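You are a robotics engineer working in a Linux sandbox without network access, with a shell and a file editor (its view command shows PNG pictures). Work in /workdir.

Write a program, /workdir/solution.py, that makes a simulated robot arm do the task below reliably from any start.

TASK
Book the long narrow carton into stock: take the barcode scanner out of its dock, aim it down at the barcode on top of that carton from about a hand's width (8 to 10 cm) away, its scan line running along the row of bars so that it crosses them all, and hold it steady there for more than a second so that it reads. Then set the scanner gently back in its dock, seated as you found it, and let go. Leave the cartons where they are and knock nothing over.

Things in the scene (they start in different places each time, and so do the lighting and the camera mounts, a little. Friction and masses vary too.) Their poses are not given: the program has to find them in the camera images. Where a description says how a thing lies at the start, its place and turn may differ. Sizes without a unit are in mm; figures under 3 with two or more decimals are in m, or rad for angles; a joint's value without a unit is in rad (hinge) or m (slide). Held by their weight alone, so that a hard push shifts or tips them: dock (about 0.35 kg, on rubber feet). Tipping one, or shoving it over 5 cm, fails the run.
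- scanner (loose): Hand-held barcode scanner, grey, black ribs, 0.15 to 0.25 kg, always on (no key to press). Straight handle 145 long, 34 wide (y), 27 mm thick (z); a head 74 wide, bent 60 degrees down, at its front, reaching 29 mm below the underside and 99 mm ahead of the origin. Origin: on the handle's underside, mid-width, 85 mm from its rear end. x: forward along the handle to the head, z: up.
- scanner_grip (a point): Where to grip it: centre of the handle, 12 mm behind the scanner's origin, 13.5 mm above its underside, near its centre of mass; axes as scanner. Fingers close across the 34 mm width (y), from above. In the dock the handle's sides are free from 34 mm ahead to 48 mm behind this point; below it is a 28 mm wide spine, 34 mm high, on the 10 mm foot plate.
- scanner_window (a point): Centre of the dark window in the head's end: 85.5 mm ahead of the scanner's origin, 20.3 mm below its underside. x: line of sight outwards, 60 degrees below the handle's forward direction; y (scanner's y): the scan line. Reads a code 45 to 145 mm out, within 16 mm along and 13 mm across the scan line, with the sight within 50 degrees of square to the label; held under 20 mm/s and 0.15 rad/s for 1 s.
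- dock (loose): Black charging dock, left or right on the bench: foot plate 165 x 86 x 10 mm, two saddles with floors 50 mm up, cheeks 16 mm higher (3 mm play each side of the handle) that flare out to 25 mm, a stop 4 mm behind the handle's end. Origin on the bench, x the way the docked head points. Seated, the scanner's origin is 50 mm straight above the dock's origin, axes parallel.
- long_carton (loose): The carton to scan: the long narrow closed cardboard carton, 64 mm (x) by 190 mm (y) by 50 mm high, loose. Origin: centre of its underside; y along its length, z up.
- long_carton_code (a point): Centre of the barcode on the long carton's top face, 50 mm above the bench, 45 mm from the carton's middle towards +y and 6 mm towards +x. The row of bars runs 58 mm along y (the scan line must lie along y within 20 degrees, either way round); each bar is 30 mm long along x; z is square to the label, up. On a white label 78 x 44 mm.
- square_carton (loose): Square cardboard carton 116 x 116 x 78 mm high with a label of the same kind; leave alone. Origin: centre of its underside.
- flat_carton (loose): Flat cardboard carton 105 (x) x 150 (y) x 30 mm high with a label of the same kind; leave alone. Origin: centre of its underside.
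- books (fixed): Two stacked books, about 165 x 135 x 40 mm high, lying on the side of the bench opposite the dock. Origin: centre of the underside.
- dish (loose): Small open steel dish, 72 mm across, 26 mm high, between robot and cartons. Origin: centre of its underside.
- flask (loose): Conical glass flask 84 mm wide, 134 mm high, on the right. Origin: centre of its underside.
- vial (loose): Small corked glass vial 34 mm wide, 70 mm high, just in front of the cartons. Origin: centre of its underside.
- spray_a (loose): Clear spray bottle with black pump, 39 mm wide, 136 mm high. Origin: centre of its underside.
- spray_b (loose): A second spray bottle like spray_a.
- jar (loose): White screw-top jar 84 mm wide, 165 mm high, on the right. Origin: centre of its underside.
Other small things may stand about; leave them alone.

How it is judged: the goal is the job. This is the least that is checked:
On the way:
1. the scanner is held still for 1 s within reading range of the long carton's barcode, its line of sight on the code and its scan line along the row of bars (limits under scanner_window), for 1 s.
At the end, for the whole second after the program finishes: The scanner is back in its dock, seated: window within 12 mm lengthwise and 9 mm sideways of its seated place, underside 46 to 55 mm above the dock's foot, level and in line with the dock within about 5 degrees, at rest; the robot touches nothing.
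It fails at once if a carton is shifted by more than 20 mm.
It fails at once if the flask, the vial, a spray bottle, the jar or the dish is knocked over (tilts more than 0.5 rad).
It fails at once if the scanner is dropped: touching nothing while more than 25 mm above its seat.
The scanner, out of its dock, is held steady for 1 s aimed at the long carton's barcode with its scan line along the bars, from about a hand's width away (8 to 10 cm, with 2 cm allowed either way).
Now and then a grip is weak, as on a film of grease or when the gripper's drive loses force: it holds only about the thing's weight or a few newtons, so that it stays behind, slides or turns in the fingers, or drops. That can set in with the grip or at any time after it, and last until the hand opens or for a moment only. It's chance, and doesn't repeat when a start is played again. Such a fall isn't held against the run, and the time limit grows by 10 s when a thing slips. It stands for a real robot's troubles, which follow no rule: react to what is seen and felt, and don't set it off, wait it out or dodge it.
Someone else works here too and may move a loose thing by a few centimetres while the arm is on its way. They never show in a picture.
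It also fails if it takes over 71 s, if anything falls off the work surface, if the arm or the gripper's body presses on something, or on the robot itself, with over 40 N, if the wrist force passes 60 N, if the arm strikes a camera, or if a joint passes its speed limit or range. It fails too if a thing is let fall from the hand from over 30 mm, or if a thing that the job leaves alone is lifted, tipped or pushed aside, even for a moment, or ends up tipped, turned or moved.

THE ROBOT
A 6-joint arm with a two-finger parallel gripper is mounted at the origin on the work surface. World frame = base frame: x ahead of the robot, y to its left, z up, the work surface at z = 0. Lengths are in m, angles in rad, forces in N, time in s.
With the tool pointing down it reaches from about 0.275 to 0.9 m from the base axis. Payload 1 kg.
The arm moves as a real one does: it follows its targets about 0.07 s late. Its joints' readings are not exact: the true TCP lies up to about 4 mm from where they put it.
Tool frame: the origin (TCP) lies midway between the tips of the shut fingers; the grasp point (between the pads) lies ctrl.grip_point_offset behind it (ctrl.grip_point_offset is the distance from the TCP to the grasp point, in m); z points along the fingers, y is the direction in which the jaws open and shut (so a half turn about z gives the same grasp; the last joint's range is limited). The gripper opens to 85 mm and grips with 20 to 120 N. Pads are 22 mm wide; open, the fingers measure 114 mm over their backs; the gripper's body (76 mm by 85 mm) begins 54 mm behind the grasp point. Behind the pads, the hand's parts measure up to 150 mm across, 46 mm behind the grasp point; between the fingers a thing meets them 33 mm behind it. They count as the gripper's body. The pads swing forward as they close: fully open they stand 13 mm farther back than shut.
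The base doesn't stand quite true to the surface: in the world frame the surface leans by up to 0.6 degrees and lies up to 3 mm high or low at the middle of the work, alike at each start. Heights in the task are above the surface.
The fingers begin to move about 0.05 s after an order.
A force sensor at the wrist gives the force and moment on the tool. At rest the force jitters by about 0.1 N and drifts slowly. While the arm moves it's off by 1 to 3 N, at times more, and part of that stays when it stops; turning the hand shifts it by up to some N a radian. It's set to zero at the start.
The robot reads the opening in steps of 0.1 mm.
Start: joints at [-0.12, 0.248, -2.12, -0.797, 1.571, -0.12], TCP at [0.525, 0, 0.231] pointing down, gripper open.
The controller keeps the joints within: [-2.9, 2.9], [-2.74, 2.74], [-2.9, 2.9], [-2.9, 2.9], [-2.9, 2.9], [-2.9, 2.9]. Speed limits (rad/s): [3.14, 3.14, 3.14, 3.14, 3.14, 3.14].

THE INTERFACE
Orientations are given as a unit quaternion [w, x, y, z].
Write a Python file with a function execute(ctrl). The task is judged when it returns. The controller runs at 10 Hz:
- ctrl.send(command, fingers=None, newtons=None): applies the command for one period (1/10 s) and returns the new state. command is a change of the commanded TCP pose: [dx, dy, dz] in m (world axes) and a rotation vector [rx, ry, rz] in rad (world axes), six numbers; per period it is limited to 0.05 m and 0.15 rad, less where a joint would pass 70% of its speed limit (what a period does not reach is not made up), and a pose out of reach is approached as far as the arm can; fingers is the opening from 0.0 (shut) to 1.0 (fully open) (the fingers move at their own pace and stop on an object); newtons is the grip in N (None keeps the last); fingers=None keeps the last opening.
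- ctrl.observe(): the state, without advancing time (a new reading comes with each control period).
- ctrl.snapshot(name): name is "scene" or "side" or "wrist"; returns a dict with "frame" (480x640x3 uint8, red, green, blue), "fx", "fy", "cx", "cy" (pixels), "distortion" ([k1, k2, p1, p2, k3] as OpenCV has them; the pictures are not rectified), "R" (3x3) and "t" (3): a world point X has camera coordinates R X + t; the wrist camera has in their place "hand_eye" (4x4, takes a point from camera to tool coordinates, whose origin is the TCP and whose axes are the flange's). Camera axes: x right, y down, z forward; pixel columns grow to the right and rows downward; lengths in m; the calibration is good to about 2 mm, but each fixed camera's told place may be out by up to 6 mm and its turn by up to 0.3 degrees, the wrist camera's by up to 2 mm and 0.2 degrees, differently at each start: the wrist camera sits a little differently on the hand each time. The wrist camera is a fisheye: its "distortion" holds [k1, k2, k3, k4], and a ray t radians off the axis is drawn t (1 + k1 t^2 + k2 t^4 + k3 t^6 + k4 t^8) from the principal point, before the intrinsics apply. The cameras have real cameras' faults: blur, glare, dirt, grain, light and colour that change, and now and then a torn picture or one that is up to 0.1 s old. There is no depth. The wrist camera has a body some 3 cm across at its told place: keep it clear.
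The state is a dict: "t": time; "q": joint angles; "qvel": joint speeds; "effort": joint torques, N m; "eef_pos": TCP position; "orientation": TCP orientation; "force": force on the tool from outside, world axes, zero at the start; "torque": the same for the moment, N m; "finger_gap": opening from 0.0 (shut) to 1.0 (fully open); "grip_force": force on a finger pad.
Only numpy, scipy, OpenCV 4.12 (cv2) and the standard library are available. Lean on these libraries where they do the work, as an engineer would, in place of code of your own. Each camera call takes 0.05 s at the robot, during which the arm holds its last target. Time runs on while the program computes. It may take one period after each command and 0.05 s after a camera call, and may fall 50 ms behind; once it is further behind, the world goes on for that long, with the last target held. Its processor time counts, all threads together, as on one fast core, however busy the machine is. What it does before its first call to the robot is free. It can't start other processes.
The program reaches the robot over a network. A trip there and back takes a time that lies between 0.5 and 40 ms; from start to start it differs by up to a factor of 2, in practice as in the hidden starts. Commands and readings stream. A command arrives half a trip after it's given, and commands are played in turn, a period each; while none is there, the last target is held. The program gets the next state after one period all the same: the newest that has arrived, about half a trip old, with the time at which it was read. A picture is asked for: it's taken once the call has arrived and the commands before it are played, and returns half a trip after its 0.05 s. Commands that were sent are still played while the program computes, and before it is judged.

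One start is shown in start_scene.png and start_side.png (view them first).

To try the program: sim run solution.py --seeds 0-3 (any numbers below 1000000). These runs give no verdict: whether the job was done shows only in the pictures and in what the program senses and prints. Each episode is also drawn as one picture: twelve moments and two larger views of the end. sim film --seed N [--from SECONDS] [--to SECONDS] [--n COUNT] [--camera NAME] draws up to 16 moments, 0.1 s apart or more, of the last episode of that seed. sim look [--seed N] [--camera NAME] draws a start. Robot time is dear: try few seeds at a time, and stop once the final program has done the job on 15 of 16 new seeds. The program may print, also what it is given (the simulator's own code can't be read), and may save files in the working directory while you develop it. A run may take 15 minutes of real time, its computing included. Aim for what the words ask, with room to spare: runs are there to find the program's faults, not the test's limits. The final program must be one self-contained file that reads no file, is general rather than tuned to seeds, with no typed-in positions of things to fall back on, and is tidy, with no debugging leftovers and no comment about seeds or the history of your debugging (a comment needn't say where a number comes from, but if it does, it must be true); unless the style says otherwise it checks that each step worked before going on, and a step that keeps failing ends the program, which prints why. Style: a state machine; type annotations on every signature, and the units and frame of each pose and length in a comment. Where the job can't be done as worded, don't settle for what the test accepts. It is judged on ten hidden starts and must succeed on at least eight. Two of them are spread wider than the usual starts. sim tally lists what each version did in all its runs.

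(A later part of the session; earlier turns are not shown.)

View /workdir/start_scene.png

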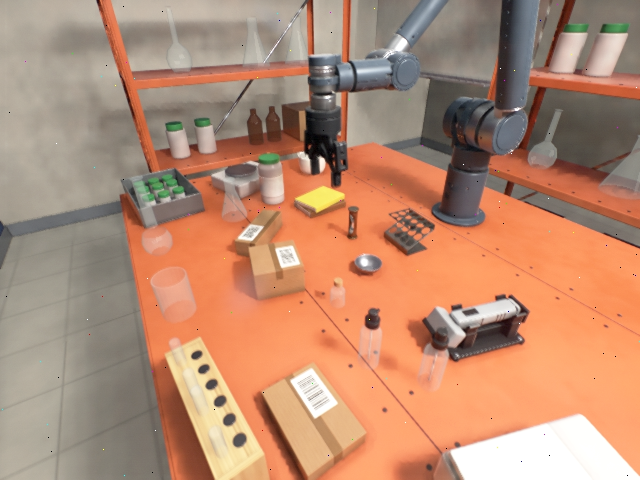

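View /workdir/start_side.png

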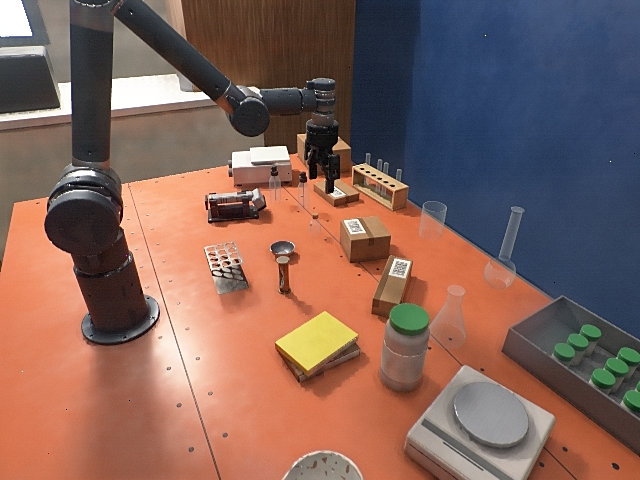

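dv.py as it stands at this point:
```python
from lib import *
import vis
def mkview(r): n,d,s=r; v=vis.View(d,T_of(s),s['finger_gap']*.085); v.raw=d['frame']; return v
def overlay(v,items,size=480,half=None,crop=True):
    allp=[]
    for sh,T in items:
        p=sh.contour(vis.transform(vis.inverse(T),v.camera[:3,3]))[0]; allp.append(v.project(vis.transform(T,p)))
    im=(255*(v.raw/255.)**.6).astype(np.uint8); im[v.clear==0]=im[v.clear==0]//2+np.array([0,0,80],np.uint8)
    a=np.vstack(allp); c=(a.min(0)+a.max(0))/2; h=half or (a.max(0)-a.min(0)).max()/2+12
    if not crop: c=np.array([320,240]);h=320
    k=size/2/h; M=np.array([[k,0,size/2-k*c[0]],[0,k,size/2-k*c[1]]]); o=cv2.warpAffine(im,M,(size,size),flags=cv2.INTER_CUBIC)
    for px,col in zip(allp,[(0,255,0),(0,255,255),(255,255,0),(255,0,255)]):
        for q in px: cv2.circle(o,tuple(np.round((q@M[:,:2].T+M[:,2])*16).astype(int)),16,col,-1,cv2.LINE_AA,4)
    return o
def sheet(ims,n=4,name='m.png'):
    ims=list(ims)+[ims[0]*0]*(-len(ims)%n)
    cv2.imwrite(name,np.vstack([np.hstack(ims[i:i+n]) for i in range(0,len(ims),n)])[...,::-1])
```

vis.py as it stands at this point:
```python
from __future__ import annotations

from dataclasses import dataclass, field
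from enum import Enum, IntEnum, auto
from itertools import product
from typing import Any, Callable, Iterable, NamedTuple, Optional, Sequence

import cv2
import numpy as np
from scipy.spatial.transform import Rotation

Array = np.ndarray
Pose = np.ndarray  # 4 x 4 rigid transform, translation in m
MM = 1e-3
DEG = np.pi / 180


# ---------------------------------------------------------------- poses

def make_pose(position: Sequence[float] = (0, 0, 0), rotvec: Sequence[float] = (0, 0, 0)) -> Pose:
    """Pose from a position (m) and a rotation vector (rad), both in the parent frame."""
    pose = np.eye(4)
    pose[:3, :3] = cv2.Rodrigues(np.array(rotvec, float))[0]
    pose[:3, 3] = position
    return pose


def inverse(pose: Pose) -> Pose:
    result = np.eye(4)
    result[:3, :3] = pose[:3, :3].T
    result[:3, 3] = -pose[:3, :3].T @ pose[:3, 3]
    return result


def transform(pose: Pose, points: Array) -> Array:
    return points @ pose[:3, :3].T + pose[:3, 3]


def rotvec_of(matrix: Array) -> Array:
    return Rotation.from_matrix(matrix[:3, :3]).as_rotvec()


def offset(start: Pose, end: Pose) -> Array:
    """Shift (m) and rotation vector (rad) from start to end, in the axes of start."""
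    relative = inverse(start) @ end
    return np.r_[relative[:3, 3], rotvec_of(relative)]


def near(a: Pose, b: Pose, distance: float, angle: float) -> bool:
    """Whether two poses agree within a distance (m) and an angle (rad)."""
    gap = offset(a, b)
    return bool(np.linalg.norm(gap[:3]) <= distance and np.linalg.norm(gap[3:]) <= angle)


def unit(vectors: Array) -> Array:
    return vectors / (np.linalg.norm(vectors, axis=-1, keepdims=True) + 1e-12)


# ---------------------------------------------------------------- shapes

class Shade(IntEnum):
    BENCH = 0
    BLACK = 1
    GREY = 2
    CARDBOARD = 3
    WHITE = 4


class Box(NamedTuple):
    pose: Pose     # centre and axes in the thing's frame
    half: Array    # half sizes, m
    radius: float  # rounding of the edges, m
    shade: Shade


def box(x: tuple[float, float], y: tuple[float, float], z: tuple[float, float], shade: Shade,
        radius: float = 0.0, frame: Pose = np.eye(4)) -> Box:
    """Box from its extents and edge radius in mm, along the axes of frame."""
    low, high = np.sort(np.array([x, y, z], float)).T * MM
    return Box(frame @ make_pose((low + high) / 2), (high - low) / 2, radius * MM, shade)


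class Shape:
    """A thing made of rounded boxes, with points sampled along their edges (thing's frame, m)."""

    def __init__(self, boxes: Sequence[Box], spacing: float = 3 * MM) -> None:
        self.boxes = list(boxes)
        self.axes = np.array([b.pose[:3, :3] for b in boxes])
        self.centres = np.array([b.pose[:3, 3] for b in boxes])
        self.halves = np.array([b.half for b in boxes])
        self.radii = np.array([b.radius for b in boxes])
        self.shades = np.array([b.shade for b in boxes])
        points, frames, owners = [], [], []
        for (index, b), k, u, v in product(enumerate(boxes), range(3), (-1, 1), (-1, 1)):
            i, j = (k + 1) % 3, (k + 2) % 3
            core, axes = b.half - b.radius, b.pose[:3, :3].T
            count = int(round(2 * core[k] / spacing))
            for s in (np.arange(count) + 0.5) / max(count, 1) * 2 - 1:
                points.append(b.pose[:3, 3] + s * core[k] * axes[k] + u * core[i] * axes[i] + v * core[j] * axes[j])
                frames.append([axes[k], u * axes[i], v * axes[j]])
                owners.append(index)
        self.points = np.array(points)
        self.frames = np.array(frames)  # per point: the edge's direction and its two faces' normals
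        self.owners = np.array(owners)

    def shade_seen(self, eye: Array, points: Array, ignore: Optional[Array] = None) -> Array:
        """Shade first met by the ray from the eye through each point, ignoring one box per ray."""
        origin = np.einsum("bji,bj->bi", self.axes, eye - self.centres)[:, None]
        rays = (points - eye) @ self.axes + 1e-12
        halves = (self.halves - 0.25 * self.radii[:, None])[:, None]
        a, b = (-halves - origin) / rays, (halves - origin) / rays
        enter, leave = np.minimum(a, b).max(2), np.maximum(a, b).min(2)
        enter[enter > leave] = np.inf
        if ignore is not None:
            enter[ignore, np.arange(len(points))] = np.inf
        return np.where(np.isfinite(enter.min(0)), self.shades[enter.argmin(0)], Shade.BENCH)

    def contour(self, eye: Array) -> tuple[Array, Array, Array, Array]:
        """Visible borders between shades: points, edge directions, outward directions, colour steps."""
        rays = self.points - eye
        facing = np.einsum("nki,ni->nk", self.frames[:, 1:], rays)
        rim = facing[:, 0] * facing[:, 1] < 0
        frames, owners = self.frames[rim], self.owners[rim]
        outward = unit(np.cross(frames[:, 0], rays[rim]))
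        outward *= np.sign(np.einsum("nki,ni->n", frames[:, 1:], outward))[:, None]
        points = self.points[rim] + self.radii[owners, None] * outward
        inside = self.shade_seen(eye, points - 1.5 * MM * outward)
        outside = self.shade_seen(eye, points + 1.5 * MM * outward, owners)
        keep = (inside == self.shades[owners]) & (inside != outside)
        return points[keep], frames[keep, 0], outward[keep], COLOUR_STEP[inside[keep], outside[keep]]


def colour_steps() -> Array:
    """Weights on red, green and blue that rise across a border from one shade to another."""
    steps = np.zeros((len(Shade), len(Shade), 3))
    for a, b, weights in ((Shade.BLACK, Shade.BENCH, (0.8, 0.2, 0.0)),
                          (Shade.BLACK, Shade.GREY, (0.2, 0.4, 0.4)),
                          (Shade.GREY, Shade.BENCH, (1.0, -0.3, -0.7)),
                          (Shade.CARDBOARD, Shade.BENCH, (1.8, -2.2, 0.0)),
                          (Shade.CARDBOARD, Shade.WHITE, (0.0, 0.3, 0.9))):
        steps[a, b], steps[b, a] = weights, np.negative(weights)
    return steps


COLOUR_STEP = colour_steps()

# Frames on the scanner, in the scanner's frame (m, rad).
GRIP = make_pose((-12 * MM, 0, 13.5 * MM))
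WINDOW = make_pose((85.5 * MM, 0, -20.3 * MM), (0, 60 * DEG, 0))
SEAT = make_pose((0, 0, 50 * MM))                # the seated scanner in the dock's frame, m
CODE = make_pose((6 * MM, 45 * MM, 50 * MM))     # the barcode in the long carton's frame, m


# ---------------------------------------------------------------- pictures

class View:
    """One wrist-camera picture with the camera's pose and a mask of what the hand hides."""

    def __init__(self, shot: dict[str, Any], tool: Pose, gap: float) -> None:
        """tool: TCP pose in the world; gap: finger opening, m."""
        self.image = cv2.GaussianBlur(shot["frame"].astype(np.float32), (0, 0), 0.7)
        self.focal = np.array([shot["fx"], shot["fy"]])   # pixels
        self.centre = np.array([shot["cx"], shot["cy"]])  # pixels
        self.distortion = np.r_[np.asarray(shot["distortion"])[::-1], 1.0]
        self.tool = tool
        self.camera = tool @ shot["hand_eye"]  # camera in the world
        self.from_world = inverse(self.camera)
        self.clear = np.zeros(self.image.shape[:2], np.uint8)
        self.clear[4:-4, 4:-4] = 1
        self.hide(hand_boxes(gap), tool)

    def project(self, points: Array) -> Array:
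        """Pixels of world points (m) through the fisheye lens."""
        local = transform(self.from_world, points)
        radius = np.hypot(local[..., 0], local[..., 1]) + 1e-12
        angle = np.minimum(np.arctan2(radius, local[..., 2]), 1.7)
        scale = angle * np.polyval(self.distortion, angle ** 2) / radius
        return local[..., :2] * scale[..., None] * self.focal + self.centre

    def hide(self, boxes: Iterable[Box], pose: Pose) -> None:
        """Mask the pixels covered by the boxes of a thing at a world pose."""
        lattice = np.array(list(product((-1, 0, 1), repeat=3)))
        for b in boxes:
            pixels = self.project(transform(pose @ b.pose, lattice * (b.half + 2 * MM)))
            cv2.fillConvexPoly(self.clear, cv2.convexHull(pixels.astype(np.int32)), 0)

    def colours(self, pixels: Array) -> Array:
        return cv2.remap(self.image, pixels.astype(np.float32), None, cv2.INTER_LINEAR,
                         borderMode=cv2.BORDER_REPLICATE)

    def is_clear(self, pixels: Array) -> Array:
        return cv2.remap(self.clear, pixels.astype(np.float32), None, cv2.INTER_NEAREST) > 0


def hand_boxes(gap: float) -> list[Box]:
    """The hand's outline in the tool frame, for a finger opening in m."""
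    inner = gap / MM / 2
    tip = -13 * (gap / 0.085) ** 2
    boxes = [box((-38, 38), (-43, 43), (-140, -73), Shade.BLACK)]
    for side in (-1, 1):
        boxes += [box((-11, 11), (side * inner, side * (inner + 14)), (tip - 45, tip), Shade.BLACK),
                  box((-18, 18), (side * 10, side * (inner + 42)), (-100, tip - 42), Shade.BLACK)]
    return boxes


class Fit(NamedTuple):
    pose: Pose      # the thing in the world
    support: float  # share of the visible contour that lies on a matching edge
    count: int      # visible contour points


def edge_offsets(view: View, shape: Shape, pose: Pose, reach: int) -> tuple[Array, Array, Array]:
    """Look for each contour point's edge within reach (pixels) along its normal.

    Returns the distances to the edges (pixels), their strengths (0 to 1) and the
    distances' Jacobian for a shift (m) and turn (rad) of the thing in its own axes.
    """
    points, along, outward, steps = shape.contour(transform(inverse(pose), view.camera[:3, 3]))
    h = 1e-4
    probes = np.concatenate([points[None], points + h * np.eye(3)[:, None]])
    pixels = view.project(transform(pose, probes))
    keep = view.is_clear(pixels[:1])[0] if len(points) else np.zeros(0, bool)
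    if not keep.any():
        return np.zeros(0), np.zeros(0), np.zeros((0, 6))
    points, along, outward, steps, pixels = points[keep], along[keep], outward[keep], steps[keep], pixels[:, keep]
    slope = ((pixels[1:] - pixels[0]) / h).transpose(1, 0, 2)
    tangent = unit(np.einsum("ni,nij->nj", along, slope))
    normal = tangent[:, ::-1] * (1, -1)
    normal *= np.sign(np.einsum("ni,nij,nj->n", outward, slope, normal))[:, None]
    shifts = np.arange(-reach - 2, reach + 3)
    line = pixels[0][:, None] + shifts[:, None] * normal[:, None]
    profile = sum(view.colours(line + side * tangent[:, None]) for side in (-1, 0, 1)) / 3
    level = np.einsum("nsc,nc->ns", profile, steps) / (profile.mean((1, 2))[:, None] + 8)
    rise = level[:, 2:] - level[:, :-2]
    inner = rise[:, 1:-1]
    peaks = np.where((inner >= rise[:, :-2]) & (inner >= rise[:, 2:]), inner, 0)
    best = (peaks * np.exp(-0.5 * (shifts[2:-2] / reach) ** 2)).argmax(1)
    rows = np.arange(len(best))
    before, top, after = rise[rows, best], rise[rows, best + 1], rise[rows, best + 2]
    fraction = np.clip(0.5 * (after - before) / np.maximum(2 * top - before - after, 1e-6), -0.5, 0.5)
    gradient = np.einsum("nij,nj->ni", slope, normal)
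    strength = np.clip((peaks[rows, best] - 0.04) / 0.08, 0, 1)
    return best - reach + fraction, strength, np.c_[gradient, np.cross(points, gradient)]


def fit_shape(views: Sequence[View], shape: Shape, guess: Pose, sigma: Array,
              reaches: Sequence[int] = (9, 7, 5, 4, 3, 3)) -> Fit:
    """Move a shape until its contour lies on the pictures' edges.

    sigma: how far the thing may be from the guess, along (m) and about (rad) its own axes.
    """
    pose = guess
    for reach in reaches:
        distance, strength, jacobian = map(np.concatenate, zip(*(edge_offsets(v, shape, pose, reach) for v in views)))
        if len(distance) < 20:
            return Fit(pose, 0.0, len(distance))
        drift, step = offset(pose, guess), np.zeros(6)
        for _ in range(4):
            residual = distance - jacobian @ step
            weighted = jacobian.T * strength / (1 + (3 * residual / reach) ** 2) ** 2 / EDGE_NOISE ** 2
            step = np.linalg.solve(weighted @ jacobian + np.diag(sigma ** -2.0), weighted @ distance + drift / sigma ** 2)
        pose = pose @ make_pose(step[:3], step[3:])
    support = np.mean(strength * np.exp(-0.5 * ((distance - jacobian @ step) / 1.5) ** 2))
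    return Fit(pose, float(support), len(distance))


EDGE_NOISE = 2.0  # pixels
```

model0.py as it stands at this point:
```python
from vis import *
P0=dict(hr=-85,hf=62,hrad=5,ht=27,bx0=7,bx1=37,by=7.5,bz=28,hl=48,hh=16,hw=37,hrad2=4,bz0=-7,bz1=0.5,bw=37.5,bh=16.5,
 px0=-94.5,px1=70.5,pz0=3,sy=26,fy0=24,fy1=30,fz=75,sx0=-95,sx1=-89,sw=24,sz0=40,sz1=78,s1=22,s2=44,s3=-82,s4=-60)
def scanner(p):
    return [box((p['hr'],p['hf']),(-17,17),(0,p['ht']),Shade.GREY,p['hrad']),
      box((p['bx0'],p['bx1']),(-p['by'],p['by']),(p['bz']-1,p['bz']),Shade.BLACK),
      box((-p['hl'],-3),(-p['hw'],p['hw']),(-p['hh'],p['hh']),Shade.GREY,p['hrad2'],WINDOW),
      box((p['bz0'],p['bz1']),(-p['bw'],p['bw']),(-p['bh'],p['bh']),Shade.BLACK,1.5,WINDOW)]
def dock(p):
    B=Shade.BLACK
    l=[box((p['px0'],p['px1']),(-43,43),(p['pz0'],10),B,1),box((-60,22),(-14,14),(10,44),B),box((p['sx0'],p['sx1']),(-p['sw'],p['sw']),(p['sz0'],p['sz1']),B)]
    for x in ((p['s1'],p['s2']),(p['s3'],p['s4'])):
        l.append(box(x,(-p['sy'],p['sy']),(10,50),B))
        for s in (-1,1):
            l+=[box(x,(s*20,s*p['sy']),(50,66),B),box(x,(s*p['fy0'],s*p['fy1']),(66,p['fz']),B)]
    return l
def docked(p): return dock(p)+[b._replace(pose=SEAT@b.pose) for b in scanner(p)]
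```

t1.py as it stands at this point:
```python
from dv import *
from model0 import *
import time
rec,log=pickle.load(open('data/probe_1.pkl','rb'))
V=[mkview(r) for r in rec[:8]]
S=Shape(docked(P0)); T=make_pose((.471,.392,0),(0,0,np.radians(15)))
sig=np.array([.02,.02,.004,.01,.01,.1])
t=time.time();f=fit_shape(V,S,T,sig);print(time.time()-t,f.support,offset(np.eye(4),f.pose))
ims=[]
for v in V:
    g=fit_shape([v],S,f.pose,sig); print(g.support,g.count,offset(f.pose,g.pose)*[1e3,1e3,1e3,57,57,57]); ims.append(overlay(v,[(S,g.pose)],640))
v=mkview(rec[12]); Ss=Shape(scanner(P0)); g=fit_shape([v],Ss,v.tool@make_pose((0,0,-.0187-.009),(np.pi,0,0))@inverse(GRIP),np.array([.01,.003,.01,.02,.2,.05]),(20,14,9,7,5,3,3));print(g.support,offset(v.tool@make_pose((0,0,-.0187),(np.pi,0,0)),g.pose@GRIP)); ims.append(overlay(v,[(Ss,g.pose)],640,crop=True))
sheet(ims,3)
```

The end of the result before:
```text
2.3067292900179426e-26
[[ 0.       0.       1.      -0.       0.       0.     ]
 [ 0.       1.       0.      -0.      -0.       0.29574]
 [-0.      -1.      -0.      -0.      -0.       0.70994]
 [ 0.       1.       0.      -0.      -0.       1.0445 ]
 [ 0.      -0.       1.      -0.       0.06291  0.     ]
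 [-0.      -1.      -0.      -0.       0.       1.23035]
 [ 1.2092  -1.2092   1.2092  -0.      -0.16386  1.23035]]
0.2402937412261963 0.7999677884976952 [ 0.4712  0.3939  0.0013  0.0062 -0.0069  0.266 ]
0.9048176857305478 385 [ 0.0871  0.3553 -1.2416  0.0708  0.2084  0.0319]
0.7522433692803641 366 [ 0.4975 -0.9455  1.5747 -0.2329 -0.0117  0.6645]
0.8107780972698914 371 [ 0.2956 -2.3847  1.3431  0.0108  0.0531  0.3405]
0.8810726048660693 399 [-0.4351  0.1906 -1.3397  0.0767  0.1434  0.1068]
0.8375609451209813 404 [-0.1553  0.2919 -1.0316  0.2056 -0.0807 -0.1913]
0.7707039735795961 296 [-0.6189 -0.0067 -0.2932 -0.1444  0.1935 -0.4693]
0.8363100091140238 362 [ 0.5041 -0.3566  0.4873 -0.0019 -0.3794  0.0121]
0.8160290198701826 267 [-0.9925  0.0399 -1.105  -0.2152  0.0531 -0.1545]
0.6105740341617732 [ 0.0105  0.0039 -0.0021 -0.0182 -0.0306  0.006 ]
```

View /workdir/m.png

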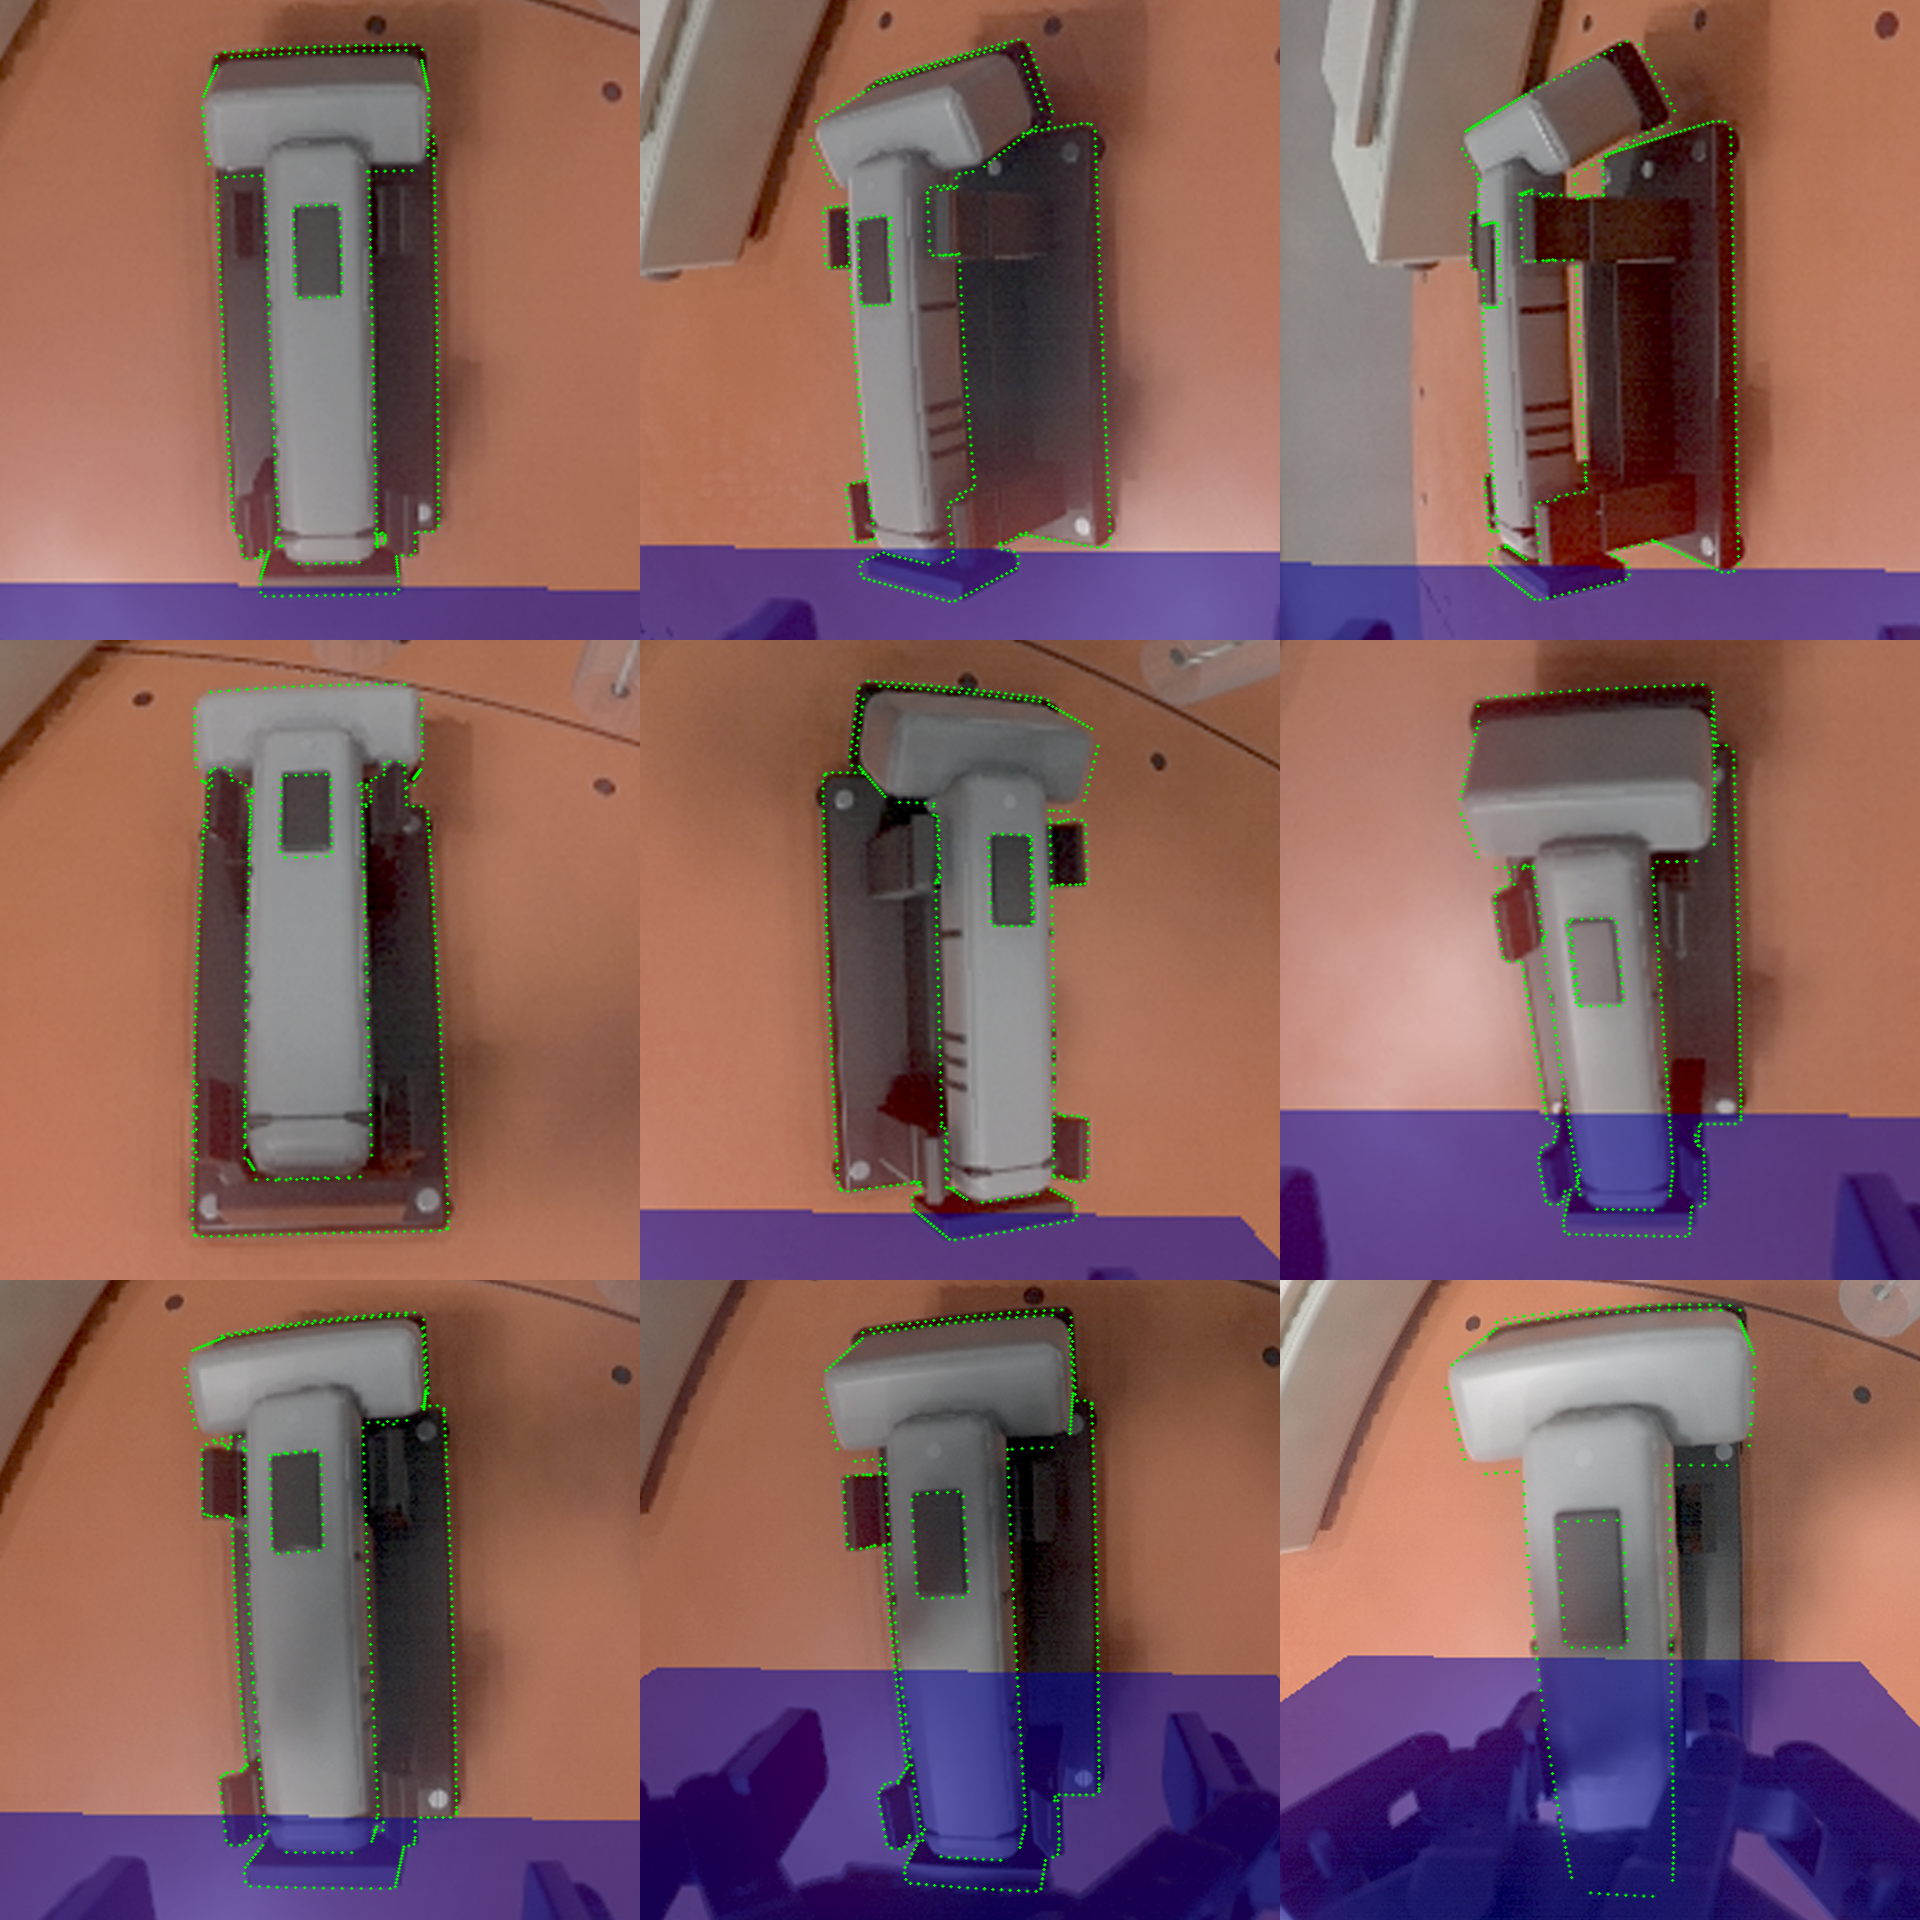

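```bash
cd /workdir; python3 - <<'E'
import re
s=open('vis.py').read()
a=s.index('    boxes = [box((-38, 38)'); b=s.index('    return boxes')
s=s[:a]+'''    boxes = [box((-30, 30), (-40, 40), (-140, -73), Shade.BLACK)]
    for side in (-1, 1):
        boxes += [box((-11, 11), (side * inner, side * (inner + 10)), (tip - 45, tip), Shade.BLACK),
                  box((-14, 14), (side * inner, side * (inner + 30)), (-100, tip - 42), Shade.BLACK)]
'''+s[b:]
s=s.replace("lattice * (b.half + 2 * MM)","lattice * (b.half + MM)")
open('vis.py','w').write(s)
s=open('model0.py').read()
s=s.replace("(-p['hl'],-3)","(-p['hl'],p['he'])").replace("P0=dict(","P0=dict(he=-6,hz=0,").replace("(-p['hh'],p['hh'])","(p['hz']-p['hh'],p['hz']+p['hh'])").replace("(-p['bh'],p['bh'])","(p['hz']-p['bh'],p['hz']+p['bh'])")
open('model0.py','w').write(s)
E
cat > t2.py <<'E'
from dv import *
from model0 import *
cv2.setNumThreads(1)
rec,log=pickle.load(open('data/probe_1.pkl','rb'))
V=[mkview(r) for r in rec[:8]]+[mkview(rec[i]) for i in (10,34)]
H=[mkview(rec[i]) for i in (12,17,26)]
D=[mkview(rec[i]) for i in (20,29,32)]
p=dict(P0); T=make_pose((.4712,.3939,.001),(0,0,.266)); sig=np.array([.02,.02,.003,.01,.01,.1])
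TV=[T]*10; TH=[v.tool@make_pose((0.01,.003,-.0187-.002),(np.pi,0,0))@inverse(GRIP) for v in H]; TD=[T@make_pose((0,-.01,0))]*3
def shapes(p): return Shape(docked(p),.002),Shape(scanner(p),.002),Shape(dock(p),.002)
for v,t in zip(D,TH): v.hide(scanner(p),v.tool@inverse(H[0].tool)@TH[0])
def cost(p):
    c=0
    for S,Vs,Ts in zip(shapes(p),(V[:8],H,D),(TV,TH,TD)):
        for v,t in zip(Vs,Ts):
            d,s,J=edge_offsets(v,S,t,4); c+=np.mean(s*np.exp(-.5*(d/1.0)**2))
    return c
for it,st in enumerate((1.5,1,1,.5,.5)):
    S,Ss,Sd=shapes(p); r=(20,14,9,7,5,3,3) if it==0 else (5,3,3)
    TV=[fit_shape([v],S,t,sig,r).pose for v,t in zip(V,TV)]; TH=[fit_shape([v],Ss,t,np.array([.01,.003,.01,.02,.1,.05]),r).pose for v,t in zip(H,TH)];TD=[fit_shape([v],Sd,t,sig,r).pose for v,t in zip(D,TD)]
    c=cost(p)
    for k in p:
        if k in ('ht','s1','s4','hf'): continue
        for sg in (1,-1):
            q=dict(p);q[k]+=sg*st;cq=cost(q)
            if cq>c+.002: p,c=q,cq;break
    print(c,p,flush=True)
S,Ss,Sd=shapes(p)
for v,t in zip(H,TH): print(offset(v.tool@make_pose((0,0,-.0187),(np.pi,0,0)),t@GRIP))
for t in TV+TD: print(offset(T,t)*[1e3,1e3,1e3,57,57,57])
sheet([overlay(V[i],[(S,TV[i])]) for i in (1,2,4,5,7,8)]+[overlay(v,[(Ss,t)],crop=i==0) for i,(v,t) in enumerate(zip(H,TH))]+[overlay(v,[(Sd,t)]) for v,t in zip(D,TD)])
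E
time python3 t2.py
```

View /workdir/m.png

```text
10.63587059132944 {'he': -7.5, 'hz': 0, 'hr': -85, 'hf': 62, 'hrad': 6.5, 'ht': 27, 'bx0': 7, 'bx1': 37, 'by': 7.5, 'bz': 29.5, 'hl': 46.5, 'hh': 16, 'hw': 37, 'hrad2': 5.5, 'bz0': -8.5, 'bz1': 0.5, 'bw': 39.0, 'bh': 16.5, 'px0': -94.5, 'px1': 70.5, 'pz0': 3, 'sy': 27.5, 'fy0': 25.5, 'fy1': 30, 'fz': 75, 'sx0': -95, 'sx1': -87.5, 'sw': 24, 'sz0': 41.5, 'sz1': 78, 's1': 22, 's2': 44, 's3': -82, 's4': -60}
11.203226416803599 {'he': -8.5, 'hz': 0, 'hr': -85, 'hf': 62, 'hrad': 6.5, 'ht': 27, 'bx0': 7, 'bx1': 37, 'by': 7.5, 'bz': 29.5, 'hl': 46.5, 'hh': 16, 'hw': 37, 'hrad2': 5.5, 'bz0': -9.5, 'bz1': 0.5, 'bw': 39.0, 'bh': 16.5, 'px0': -94.5, 'px1': 70.5, 'pz0': 3, 'sy': 27.5, 'fy0': 25.5, 'fy1': 30, 'fz': 75, 'sx0': -95, 'sx1': -87.5, 'sw': 24, 'sz0': 42.5, 'sz1': 77, 's1': 22, 's2': 43, 's3': -82, 's4': -60}
11.319081886992638 {'he': -8.5, 'hz': 0, 'hr': -85, 'hf': 62, 'hrad': 6.5, 'ht': 27, 'bx0': 7, 'bx1': 37, 'by': 7.5, 'bz': 29.5, 'hl': 46.5, 'hh': 16, 'hw': 37, 'hrad2': 5.5, 'bz0': -9.5, 'bz1': -0.5, 'bw': 39.0, 'bh': 16.5, 'px0': -94.5, 'px1': 70.5, 'pz0': 3, 'sy': 27.5, 'fy0': 25.5, 'fy1': 30, 'fz': 75, 'sx0': -95, 'sx1': -87.5, 'sw': 24, 'sz0': 42.5, 'sz1': 76, 's1': 22, 's2': 43, 's3': -82, 's4': -60}
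11.426148423317736 {'he': -9.0, 'hz': 0, 'hr': -85, 'hf': 62, 'hrad': 6.5, 'ht': 27, 'bx0': 7, 'bx1': 37, 'by': 7.5, 'bz': 29.0, 'hl': 46.5, 'hh': 16, 'hw': 37, 'hrad2': 5.5, 'bz0': -9.5, 'bz1': -0.5, 'bw': 38.5, 'bh': 16.5, 'px0': -94.0, 'px1': 70.5, 'pz0': 2.5, 'sy': 27.0, 'fy0': 25.5, 'fy1': 30, 'fz': 75, 'sx0': -95, 'sx1': -87.5, 'sw': 24.5, 'sz0': 42.5, 'sz1': 76, 's1': 22, 's2': 43, 's3': -82, 's4': -60}
11.49295371084066 {'he': -9.0, 'hz': 0, 'hr': -85, 'hf': 62, 'hrad': 7.0, 'ht': 27, 'bx0': 7, 'bx1': 37, 'by': 7.5, 'bz': 28.5, 'hl': 46.5, 'hh': 16, 'hw': 37, 'hrad2': 5.5, 'bz0': -10.0, 'bz1': -0.5, 'bw': 38.5, 'bh': 16.5, 'px0': -94.5, 'px1': 70.5, 'pz0': 2.0, 'sy': 27.0, 'fy0': 25.5, 'fy1': 30, 'fz': 75, 'sx0': -95, 'sx1': -87.5, 'sw': 24.5, 'sz0': 42.5, 'sz1': 76, 's1': 22, 's2': 43, 's3': -82.5, 's4': -60}
[ 0.0126  0.0033 -0.0015 -0.0379  0.0127  0.0407]
[ 0.0116  0.0019  0.0046 -0.0652  0.0281  0.033 ]
[ 0.0121  0.0017  0.0049 -0.0664  0.0362  0.0352]
[-0.2469  0.3245  0.8366  0.5387  0.3056  0.2647]
[ 0.1255 -0.8444  1.4845 -0.6913 -0.0906  0.5952]
[ 0.2051 -2.3612  2.0588  0.1136 -0.2835  0.9107]
[-1.0754  0.2906  0.2225  0.5039  0.3948  0.2293]
[-0.6972  0.3726 -0.6591  0.4297 -0.2291 -0.224 ]
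[-0.4087  0.0104  0.119   0.4313  0.2795  0.2145]
[ 0.3185 -0.2905  1.3143  0.59   -0.8091  0.2482]
[ 0.058  -0.0711 -0.0435  0.19   -0.445  -0.076 ]
[ 0.2408 -0.0771 -0.3977  0.1886 -0.8478 -0.14  ]
[  9.3811 -14.3544   0.61    -0.5289  -0.3979   0.054 ]
[ -0.6931 -14.1432   0.4733   0.8342  -0.2308  -0.0333]
[ -0.9287 -15.5705   2.9115   0.4882  -0.0465   0.0374]
[  7.6149 -14.66     6.3524   0.6844   0.081    0.1482]

real	0m39.979s
user	0m40.373s
sys	0m0.166s
```

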